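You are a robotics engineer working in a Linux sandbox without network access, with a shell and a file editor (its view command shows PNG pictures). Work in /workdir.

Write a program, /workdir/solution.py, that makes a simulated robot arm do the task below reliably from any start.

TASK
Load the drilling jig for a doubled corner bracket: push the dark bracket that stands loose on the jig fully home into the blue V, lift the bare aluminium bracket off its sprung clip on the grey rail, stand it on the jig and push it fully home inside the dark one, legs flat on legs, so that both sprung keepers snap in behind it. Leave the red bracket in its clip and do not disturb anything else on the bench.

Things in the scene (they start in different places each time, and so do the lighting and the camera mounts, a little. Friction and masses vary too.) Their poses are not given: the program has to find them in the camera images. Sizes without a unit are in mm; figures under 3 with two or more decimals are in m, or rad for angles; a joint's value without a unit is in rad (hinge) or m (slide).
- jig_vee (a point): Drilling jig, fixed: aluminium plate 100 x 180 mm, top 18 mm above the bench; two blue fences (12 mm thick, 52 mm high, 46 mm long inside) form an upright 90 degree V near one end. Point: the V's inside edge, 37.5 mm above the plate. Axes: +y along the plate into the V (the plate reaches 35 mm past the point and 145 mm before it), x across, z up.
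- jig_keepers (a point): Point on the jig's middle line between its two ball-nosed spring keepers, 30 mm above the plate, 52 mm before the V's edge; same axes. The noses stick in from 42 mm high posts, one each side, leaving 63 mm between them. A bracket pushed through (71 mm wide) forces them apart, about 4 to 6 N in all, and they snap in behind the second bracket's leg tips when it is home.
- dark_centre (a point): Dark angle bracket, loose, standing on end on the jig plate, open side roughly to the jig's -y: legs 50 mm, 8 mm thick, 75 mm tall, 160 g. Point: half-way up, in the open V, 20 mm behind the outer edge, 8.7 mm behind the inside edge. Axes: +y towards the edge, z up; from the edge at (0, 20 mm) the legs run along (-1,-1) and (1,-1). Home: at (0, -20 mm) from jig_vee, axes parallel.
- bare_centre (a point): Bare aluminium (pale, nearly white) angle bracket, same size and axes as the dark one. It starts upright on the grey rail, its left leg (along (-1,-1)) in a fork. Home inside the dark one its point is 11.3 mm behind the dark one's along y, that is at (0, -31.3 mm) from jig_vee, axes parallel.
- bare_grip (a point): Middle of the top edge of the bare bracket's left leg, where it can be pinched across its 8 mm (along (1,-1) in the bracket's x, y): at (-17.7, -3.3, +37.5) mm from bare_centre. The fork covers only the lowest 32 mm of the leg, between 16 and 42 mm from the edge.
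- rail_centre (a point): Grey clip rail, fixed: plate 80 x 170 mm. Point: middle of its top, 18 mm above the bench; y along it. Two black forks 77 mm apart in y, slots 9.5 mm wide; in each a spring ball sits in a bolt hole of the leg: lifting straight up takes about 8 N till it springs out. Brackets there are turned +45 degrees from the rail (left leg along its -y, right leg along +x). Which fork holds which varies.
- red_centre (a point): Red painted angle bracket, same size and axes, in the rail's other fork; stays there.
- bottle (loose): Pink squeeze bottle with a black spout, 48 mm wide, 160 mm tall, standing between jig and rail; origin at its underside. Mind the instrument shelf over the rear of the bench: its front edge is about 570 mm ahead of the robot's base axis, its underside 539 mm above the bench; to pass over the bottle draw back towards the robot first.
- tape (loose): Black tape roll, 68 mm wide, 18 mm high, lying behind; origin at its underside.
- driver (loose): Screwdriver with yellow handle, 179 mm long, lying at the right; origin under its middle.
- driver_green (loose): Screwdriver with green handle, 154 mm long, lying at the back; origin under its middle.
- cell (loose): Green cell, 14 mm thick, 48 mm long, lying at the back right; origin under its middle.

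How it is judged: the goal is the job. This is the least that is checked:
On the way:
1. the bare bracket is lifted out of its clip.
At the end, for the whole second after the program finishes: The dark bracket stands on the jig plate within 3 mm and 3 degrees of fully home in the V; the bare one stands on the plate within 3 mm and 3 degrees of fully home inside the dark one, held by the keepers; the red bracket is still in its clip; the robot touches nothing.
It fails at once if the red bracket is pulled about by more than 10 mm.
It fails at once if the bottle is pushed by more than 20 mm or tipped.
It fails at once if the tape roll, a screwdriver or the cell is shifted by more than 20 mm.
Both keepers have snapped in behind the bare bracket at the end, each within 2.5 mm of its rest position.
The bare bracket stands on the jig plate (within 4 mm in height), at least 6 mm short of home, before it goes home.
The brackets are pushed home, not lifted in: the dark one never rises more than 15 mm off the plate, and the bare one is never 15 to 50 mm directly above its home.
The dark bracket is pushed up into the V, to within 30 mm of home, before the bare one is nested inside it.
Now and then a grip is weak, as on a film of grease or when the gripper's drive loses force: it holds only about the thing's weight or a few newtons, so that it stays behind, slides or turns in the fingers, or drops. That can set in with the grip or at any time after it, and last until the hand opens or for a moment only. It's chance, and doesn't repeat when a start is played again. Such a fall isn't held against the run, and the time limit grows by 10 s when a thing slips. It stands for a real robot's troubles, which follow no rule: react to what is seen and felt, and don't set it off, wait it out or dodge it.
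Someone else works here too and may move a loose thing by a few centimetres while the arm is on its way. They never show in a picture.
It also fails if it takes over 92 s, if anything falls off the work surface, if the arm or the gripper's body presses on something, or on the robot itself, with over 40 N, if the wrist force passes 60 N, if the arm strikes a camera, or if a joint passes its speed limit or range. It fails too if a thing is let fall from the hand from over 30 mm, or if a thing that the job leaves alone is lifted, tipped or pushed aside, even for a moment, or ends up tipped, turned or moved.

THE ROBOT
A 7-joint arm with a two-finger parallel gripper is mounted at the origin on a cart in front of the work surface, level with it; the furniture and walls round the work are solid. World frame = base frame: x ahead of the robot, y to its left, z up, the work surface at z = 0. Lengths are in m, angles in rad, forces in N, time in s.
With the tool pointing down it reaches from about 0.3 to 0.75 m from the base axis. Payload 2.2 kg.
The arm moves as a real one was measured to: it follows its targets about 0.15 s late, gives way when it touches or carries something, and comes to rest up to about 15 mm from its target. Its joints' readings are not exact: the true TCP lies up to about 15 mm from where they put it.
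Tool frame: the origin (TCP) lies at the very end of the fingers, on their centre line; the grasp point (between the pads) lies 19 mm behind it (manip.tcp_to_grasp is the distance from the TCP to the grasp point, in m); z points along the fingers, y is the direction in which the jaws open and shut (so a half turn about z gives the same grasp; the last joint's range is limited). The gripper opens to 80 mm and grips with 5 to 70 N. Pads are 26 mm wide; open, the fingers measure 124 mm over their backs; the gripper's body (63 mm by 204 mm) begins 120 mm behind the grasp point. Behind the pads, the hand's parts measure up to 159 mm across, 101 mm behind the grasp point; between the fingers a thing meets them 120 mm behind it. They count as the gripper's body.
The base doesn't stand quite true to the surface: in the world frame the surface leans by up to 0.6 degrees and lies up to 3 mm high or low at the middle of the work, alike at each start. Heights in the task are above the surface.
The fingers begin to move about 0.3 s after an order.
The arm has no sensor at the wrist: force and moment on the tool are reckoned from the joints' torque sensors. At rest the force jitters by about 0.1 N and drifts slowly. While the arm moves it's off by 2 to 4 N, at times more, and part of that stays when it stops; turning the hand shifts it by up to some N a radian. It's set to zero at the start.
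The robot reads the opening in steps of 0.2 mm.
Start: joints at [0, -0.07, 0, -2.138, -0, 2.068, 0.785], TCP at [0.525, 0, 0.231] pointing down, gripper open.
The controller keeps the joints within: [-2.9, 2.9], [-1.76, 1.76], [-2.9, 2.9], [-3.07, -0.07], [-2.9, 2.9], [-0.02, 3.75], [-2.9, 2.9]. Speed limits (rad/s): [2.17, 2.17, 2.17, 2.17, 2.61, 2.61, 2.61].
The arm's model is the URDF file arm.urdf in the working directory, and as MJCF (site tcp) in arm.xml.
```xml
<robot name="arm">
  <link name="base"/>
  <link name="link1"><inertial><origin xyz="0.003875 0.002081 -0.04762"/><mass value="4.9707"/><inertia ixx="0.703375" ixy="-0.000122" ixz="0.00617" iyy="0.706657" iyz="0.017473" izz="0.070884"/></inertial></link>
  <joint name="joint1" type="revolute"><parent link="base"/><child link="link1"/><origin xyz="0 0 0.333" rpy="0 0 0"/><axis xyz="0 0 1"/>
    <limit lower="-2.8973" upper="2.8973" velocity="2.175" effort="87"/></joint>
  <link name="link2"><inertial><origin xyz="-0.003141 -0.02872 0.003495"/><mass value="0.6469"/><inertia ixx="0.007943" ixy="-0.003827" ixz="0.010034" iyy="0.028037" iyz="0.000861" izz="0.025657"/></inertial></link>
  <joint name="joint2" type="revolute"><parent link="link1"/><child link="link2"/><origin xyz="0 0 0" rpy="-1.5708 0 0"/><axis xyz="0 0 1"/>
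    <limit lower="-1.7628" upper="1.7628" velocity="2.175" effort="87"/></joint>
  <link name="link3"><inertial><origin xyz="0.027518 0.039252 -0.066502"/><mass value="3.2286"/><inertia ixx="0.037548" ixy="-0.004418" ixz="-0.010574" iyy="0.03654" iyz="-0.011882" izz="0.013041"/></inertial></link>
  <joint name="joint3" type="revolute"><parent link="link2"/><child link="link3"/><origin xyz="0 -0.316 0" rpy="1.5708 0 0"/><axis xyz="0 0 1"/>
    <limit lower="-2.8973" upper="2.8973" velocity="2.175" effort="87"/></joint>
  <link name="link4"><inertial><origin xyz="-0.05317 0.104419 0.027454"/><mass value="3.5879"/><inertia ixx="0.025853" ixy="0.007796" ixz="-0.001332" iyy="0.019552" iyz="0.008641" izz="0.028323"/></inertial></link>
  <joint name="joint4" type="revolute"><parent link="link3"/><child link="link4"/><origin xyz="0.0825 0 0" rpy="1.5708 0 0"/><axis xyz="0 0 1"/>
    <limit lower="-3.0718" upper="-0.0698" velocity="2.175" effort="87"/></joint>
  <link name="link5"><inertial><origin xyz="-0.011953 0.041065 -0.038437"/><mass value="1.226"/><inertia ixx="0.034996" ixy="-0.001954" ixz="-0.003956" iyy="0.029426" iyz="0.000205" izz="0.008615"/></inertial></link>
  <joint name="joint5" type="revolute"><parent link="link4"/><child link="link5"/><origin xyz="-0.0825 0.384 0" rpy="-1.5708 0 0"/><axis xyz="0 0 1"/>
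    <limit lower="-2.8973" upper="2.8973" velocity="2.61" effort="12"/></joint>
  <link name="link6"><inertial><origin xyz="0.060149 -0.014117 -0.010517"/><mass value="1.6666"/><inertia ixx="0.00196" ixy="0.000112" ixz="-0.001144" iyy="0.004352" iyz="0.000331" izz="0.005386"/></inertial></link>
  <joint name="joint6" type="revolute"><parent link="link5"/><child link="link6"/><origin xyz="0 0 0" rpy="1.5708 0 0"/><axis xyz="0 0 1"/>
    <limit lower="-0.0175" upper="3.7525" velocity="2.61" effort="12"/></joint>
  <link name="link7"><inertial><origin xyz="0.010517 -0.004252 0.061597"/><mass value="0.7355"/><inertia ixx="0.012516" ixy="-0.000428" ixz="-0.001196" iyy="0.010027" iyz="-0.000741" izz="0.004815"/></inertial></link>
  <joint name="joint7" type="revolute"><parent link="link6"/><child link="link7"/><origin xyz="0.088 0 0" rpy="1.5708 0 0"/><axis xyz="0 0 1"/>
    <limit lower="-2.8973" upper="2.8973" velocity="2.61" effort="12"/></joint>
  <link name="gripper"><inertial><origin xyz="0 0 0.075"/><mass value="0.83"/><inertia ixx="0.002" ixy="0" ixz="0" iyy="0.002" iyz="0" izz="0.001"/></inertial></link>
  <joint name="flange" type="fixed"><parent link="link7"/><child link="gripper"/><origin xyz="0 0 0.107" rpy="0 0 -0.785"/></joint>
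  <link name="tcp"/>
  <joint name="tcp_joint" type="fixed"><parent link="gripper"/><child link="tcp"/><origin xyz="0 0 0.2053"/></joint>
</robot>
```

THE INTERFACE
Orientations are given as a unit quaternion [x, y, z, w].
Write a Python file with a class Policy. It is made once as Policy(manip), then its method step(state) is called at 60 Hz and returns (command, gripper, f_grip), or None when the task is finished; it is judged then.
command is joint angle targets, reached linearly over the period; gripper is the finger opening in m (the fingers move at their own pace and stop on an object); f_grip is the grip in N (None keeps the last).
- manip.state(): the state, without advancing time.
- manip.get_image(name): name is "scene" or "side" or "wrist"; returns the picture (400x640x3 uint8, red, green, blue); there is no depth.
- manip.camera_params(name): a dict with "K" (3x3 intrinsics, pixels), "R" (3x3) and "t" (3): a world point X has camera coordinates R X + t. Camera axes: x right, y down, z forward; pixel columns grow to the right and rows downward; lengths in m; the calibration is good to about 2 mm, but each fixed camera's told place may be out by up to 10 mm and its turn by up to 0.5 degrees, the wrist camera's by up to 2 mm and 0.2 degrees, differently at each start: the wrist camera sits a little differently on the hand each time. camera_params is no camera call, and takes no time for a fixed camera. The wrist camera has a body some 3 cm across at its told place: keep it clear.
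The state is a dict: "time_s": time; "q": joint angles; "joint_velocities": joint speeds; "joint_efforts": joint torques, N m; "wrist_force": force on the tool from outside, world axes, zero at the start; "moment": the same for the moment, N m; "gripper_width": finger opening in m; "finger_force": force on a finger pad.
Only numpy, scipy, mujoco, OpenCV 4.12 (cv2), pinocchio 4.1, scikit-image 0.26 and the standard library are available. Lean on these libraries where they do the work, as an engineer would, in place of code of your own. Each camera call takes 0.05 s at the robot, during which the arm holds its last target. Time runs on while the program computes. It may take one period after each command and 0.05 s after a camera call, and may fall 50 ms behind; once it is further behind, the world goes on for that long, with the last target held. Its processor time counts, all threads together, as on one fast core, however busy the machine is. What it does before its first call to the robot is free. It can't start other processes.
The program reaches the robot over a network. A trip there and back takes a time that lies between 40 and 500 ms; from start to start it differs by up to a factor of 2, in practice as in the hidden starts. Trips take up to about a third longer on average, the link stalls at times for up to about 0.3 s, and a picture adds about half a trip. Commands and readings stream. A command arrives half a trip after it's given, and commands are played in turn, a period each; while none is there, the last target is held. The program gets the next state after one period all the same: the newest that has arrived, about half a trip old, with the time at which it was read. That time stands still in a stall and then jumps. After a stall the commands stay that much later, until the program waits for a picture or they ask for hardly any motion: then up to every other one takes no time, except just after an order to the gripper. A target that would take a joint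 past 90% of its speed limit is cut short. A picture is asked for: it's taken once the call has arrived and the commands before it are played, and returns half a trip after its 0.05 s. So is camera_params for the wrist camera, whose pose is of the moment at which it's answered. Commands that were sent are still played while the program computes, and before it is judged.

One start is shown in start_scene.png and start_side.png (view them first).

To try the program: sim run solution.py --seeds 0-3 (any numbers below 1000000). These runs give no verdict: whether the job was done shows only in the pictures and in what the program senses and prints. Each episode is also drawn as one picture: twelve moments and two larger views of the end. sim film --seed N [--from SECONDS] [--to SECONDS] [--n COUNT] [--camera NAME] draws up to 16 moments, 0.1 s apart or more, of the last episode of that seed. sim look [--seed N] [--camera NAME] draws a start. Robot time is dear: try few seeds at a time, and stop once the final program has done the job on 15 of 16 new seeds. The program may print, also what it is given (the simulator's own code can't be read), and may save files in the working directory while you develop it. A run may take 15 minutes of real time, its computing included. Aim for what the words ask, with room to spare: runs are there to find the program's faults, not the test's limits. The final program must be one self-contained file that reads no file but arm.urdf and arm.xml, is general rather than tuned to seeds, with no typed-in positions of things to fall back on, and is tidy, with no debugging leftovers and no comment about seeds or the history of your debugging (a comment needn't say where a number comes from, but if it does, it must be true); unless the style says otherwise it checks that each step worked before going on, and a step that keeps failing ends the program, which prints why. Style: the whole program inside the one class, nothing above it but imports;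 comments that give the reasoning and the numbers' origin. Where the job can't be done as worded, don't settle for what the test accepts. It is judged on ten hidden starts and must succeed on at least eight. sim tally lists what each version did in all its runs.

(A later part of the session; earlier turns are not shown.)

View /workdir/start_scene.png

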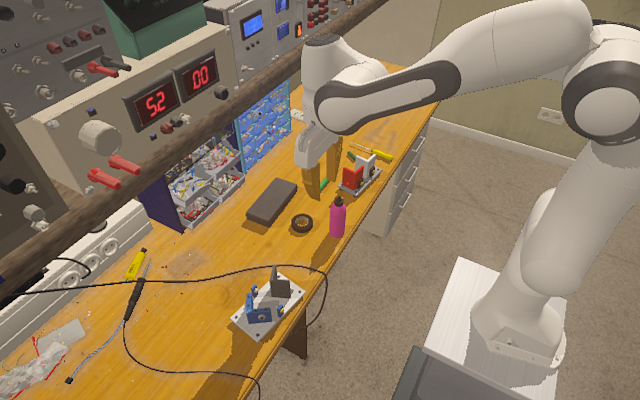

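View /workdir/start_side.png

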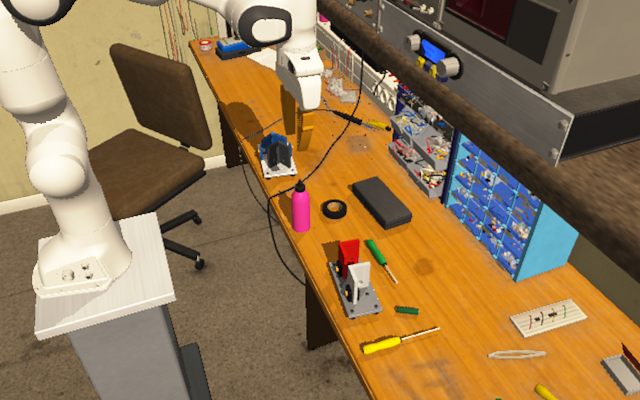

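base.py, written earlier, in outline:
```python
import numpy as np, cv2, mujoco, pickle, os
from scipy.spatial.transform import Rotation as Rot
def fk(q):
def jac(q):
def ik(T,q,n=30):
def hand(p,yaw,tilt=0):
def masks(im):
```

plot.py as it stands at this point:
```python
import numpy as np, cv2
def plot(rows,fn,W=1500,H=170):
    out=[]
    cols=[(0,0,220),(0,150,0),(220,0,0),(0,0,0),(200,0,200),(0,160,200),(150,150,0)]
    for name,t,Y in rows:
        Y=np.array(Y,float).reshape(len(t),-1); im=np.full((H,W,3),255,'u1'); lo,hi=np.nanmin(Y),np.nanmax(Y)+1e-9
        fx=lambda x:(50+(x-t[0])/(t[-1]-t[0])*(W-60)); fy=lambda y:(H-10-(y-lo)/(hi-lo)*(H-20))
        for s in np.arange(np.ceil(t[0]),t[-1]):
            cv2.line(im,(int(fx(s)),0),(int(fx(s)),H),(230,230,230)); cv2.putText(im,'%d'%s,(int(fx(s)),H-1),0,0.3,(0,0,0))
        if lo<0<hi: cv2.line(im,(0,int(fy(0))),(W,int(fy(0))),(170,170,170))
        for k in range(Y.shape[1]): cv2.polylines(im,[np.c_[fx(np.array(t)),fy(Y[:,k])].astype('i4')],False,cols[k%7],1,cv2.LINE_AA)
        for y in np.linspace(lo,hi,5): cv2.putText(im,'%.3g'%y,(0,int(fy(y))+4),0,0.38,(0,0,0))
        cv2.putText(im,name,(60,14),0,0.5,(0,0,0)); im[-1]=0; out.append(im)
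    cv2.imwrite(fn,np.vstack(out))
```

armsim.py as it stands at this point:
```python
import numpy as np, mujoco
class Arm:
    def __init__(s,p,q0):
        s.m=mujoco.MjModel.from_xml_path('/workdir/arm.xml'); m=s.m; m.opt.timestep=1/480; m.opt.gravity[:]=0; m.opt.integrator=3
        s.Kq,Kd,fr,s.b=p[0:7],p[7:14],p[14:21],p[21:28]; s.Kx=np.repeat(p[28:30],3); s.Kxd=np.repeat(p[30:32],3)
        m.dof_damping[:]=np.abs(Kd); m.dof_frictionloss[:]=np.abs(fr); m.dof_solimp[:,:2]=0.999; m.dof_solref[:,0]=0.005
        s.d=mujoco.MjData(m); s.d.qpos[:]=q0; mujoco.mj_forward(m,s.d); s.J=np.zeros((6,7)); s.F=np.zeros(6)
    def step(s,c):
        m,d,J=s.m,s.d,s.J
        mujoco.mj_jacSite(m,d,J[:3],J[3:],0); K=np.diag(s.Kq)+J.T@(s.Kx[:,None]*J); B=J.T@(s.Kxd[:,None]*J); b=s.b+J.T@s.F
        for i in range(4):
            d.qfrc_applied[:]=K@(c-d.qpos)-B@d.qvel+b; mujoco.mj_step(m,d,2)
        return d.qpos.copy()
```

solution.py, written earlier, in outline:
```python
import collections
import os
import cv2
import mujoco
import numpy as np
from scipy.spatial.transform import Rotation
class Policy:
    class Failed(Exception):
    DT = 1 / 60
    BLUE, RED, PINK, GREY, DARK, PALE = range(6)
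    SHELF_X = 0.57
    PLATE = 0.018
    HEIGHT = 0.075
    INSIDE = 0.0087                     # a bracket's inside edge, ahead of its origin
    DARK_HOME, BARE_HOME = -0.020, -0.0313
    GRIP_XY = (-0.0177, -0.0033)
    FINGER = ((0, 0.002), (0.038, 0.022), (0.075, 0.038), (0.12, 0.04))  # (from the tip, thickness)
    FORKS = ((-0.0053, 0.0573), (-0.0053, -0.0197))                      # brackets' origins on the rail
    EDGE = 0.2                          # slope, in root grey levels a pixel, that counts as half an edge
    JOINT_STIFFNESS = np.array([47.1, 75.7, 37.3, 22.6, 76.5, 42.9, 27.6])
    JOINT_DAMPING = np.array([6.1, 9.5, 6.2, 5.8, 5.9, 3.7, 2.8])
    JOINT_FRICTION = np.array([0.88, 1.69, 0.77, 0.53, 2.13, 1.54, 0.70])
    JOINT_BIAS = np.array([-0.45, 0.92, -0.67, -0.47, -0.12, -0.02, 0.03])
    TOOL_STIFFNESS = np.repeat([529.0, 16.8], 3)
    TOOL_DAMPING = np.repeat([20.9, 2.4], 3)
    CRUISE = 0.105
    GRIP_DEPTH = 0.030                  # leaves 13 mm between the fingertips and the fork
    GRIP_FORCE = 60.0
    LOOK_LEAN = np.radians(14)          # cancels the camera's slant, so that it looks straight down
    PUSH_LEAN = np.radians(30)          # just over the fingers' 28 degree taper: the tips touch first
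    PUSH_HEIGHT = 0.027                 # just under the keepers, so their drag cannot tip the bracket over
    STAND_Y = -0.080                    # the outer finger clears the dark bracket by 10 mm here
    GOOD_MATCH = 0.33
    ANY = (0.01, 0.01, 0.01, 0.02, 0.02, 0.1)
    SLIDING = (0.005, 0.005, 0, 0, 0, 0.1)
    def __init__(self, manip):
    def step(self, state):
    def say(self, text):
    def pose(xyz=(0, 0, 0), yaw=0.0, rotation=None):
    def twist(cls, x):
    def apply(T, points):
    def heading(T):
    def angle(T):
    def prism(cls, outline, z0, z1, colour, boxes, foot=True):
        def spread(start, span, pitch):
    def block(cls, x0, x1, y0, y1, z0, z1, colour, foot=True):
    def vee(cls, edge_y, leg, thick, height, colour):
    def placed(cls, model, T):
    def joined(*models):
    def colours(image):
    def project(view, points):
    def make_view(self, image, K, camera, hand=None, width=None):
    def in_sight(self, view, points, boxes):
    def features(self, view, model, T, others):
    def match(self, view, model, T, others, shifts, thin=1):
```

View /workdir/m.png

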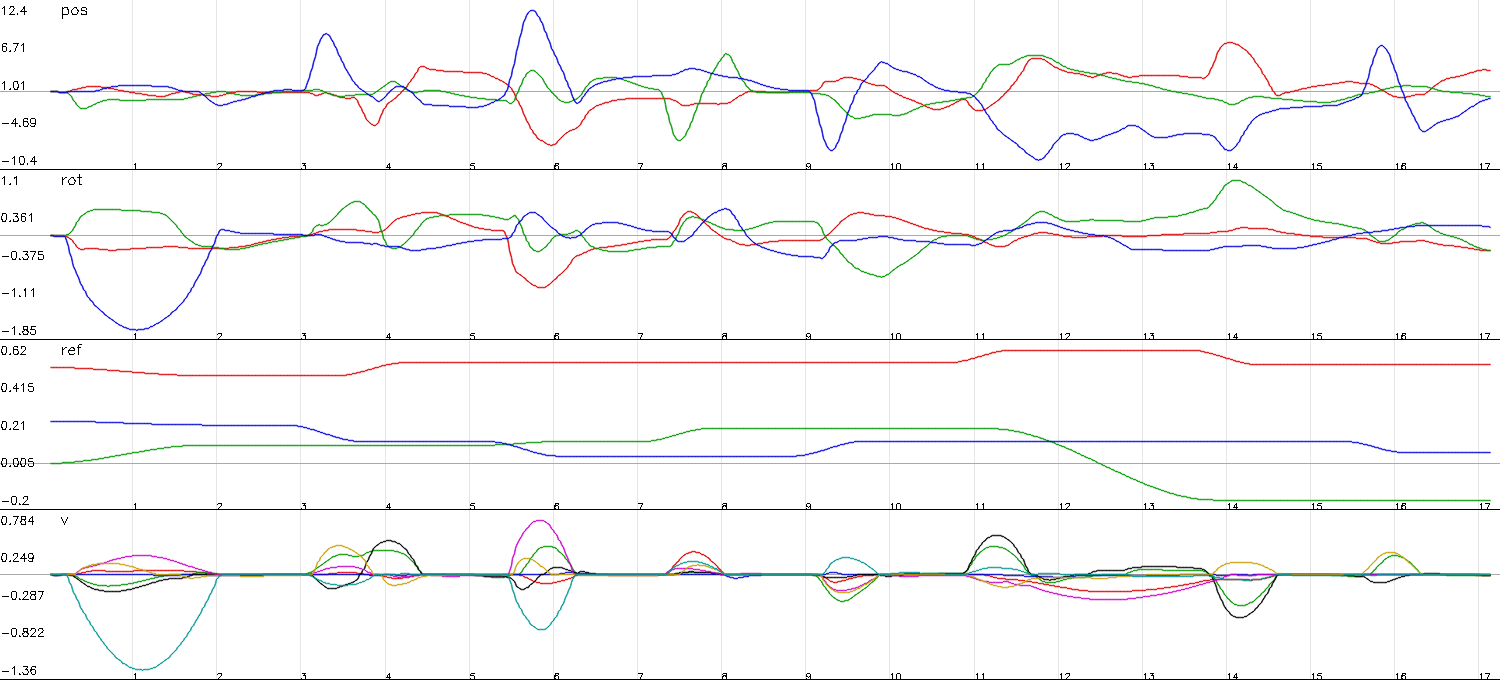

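```bash
cd /workdir; cat > show.py <<'E'
import sys,pickle,numpy as np,cv2
from solution import Policy; from base import Q0; from plot import plot
class Mn: state=staticmethod(lambda:dict(q=Q0,time_s=0))
s=Policy(Mn); np.set_printoptions(suppress=True,precision=4,linewidth=160)
def load(n): return pickle.load(open(f'd/run_{n}.pkl','rb'))
def sheet(d,idx=None,z=1.5,cols=4):
    out=[]
    for i,(t,a) in enumerate(d['views']):
        if (idx is None and len(a)<4) or (idx is not None and i not in idx): continue
        v=s.make_view(*a); im=cv2.resize(a[0][...,::-1],None,fx=z,fy=z,interpolation=cv2.INTER_CUBIC); F=[f for f in d['fits'] if f[0]==i]
        for f,c in zip(F,[(0,255,0),(0,0,255),(255,0,255),(255,255,0)]*9):
            for u in s.project(v,s.features(v,f[1],f[2],[])[0]): cv2.circle(im,tuple(np.rint((u+.5)*z-.5).astype(int)),1,c,-1)
        im=im[:,int(180*z):int(510*z)].copy()
        cv2.putText(im,f'{i} t={t:.1f} '+' '.join('%.2f'%f[3] for f in F),(5,int(390*z)),0,.6,(255,255,255),2); out.append(im)
    out+=[out[0]*0]*(-len(out)%cols)
    cv2.imwrite('m.png',np.vstack([np.hstack(out[i:i+cols]) for i in range(0,len(out),cols)]))
def curves(d,t0=0,t1=999):
    L=[l for l in d['log'] if t0<=l[0]['time_s']<=t1]; t=[l[0]['time_s'] for l in L]; g=d['lag']
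    e=np.array([s.gap(L[max(0,i-g)][4],s.fk(l[0]['q'])) for i,l in enumerate(L)])
    plot([('pos err',t,(e[:,:3]*1e3).clip(-25,25)),('rot err',t,(e[:,3:]*57).clip(-4,4)),('pos',t,[s.fk(l[0]['q'])[:3,3]-[.5,0,0] for l in L]),('F',t,[l[0]['wrist_force'] for l in L]),('w,ff',t,[(l[0]['gripper_width']*1e3,l[0]['finger_force']) for l in L])],'m1.png',W=1800,H=220)
if __name__=='__main__':
    d=load(sys.argv[1]); sheet(d); curves(d,*map(float,sys.argv[2:])); print(d['lag'])
E
sim run dev.py --seeds 0
```

```text
seed 0: ran (20.73 s, 0.97 s of it while the program computed)
  peaks (forces smoothed over 0.04 s; joint_speed as a share of its limit): {'wrist_N': 22.86, 'joint_speed': 0.53}
  printed:
      3.6 s  match 0.60
      5.6 s  match 0.65
      5.6 s  dark bracket: +4.6 mm across, 70.0 mm short of home, turned +14.7 degrees
      7.4 s  match 0.51
     11.1 s  pushed to [-0.0021  0.0005  0.001  -0.0023  0.0013 -0.007 ] ref [ 0.0045  0.014  -0.0012  0.0023 -0.0013  0.007 ]
     12.7 s  match 0.00
     13.7 s  dark bracket: +4.6 mm across, 70.0 mm short of home, turned +14.7 degrees
     14.8 s  match 0.52
     14.8 s  dark bracket: -2.0 mm across, -3.2 mm short of home, turned -0.3 degrees
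     17.0 s  match 0.00
     17.9 s  dark bracket: -2.0 mm across, -3.2 mm short of home, turned -0.3 degrees
     19.1 s  match 0.00
     19.1 s  giving up: the dark bracket does not stand on the jig
    /workdir/d/run_2505887.pkl
seed 0 drawn, picture: /workdir/pics/film_5_0.png
1 run
```

```bash
cd /workdir; python show.py 2505887
```

View /workdir/m.png

View /workdir/m1.png

```text
12
```

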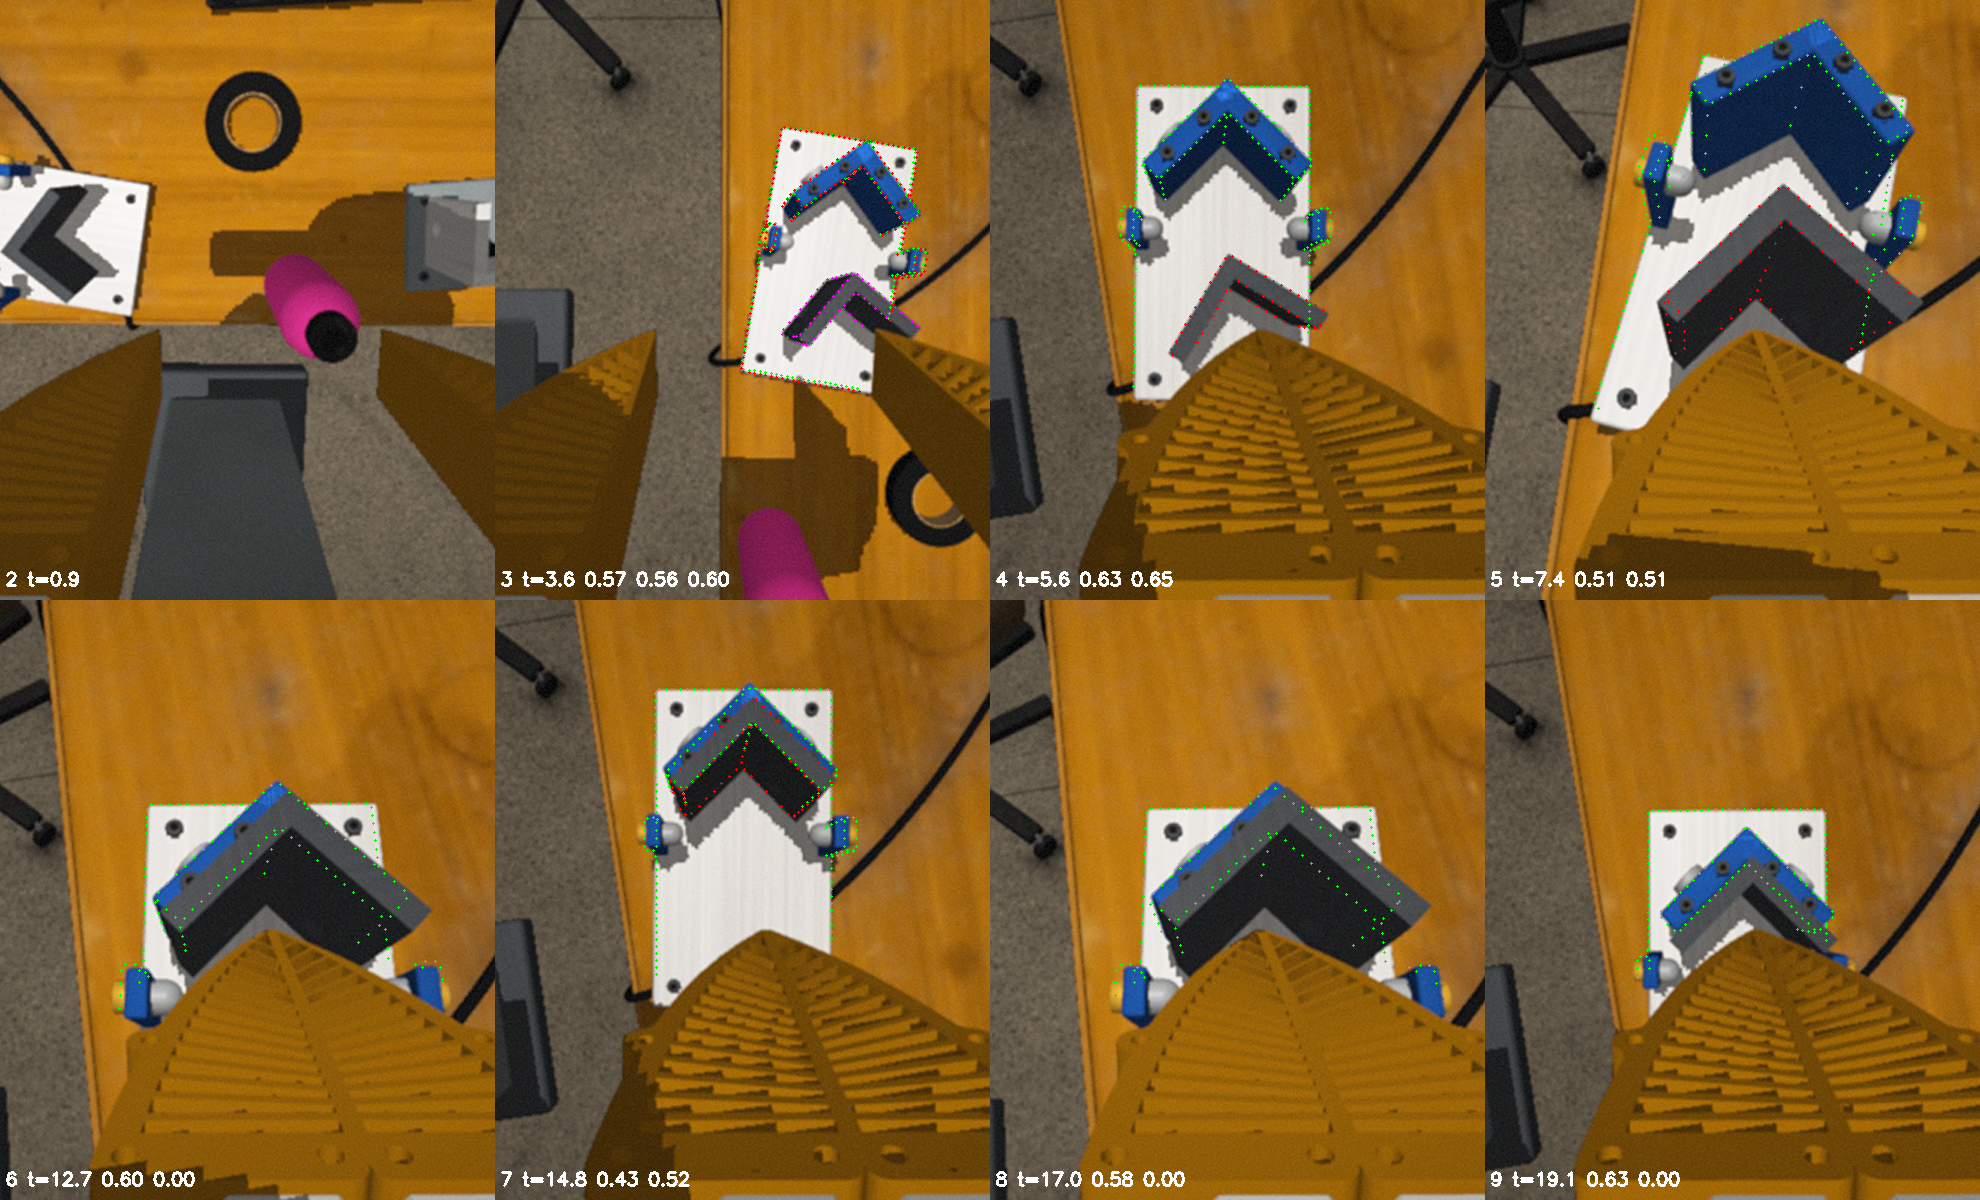

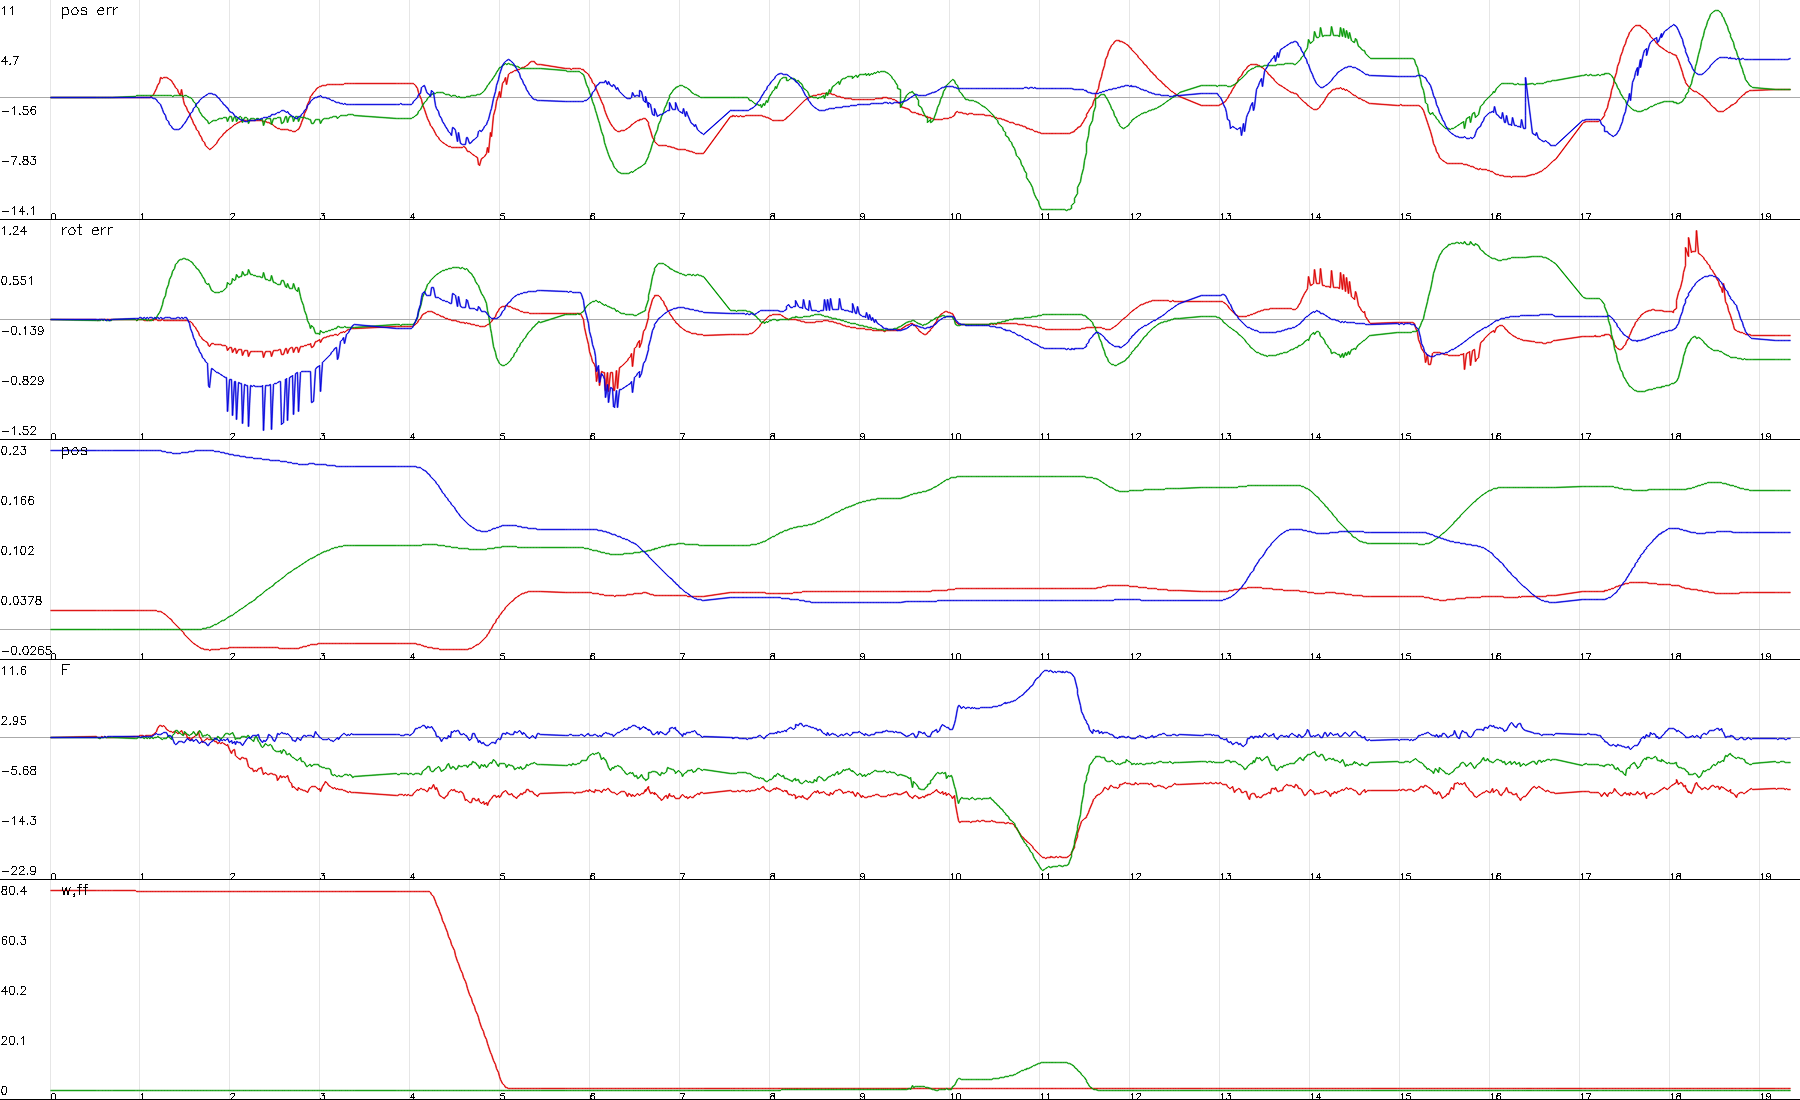

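```bash
cd /workdir; cat > ident4.py <<'E'
import os,sys; os.environ['OMP_NUM_THREADS']='1'
from base import *; from armsim import Arm
from multiprocessing import Pool
from scipy.signal import lfilter
data=[]
logs=[pickle.load(open(f'd/p1_{k}.pkl','rb'))[0] for k in (0,1)]+[pickle.load(open(f'd/run_{k}.pkl','rb'))['log'] for k in sys.argv[1:]]
for log in logs:
    t=np.array([l[0]['time_s'] for l in log]); q=np.array([l[0]['q'] for l in log]); c=np.array([l[1] for l in log]); F=np.array([l[0]['wrist_force'] for l in log]); ff=np.array([l[0]['finger_force'] for l in log])
    # commands go out at a steady rate: smooth out the stalls of the state clock
    i=np.arange(len(t)); off=t-i/60; off=np.maximum.accumulate(off); t2=off+i/60
    tu,iu=np.unique(t,return_index=True); T=np.arange(t[1],t[-1],1/60)
    from scipy.ndimage import maximum_filter1d
    touch=maximum_filter1d(np.interp(T,tu,ff[iu])>1,60)
    data.append((T,t2,c,np.array([np.interp(T,tu,q[iu,j]) for j in range(7)]).T,touch))
def res(p):
    o=[]
    for k,(T,tu,c,q,touch) in enumerate(data):
        C=np.array([np.interp(T-p[34+k],tu,c[:,j]) for j in range(7)]).T; al=np.exp(-1/60/abs(p[32])); C=lfilter([1-al],[1,-al],C-C[0],axis=0)+C[0]
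        a=Arm(p,q[0]); a.F[2]=p[33]; r=[]
        for x,y,b in zip(C,q,touch):
            if b: a.d.qpos[:]=y; a.d.qvel[:]=0; r.append(np.zeros(10)); continue
            e=a.step(x)-y; r.append(np.r_[e,3*a.J[:3]@e])
        o.append(np.array(r))
    return np.nan_to_num(np.concatenate(o).ravel())
p0=np.r_[np.load('d/arm.npy')[:32],.04,0,[.13]*len(data)]; sc=np.abs(p0)+np.r_[np.zeros(21),np.ones(7)*.5,np.zeros(5),2,np.zeros(len(data))]
np.set_printoptions(precision=3,suppress=True,linewidth=150)
p=p0.copy(); n=len(p)
with Pool(4) as P:
  for it in range(16):
    r=res(p); J=(np.array(P.map(res,[p+0.01*sc*e for e in np.eye(n)]))-r).T/0.01; w=1/np.sqrt(1+(r/0.003)**2)
    A=J.T@(w[:,None]*J); g=J.T@(w*r); c=[p-k*sc*np.linalg.solve(A+l*np.eye(n),g) for l,k in ((1e-4,2),(1e-3,1),(1e-2,1),(.3,1))]
    e=[np.abs(x).mean() for x in P.map(res,c)]; p=c[np.argmin(e)]
    if it%5==0: print(np.abs(r).mean(),min(e))
print(p[:28].reshape(4,7),p[28:]); np.save('d/arm2.npy',p)
r=res(p).reshape(-1,10); print(np.abs(r).mean(0)*1e3)
from plot import plot
t=np.arange(len(r))/60; plot([('q',t,r[:,:7]),('x',t,r[:,7:]/3*1e3)],'m.png',H=350)
E
time python ident4.py 2505887
```

View /workdir/m.png

```text
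0.0037176021332767217 0.0032365342909362205
0.003180175389496078 0.0031801993667466967
0.003180297663068028 0.0031802872221989033
0.0031803257469523714 0.003180327982704178
[[62.326 93.393 55.983 48.908 98.264 67.978 22.254]
 [ 7.764 11.26   8.049  9.486  7.952  4.5    2.055]
 [ 1.152  2.168  1.027  0.948  2.535  2.296  0.541]
 [-0.514  0.225 -0.766  0.167 -0.148  0.203  0.019]] [669.143  11.386  17.229   1.567   0.014  -1.822   0.164   0.193   0.188]
[2.943 2.061 2.205 3.825 1.516 1.472 2.797 4.546 7.285 3.154]

real	1m15.133s
user	4m15.761s
sys	0m0.869s
```

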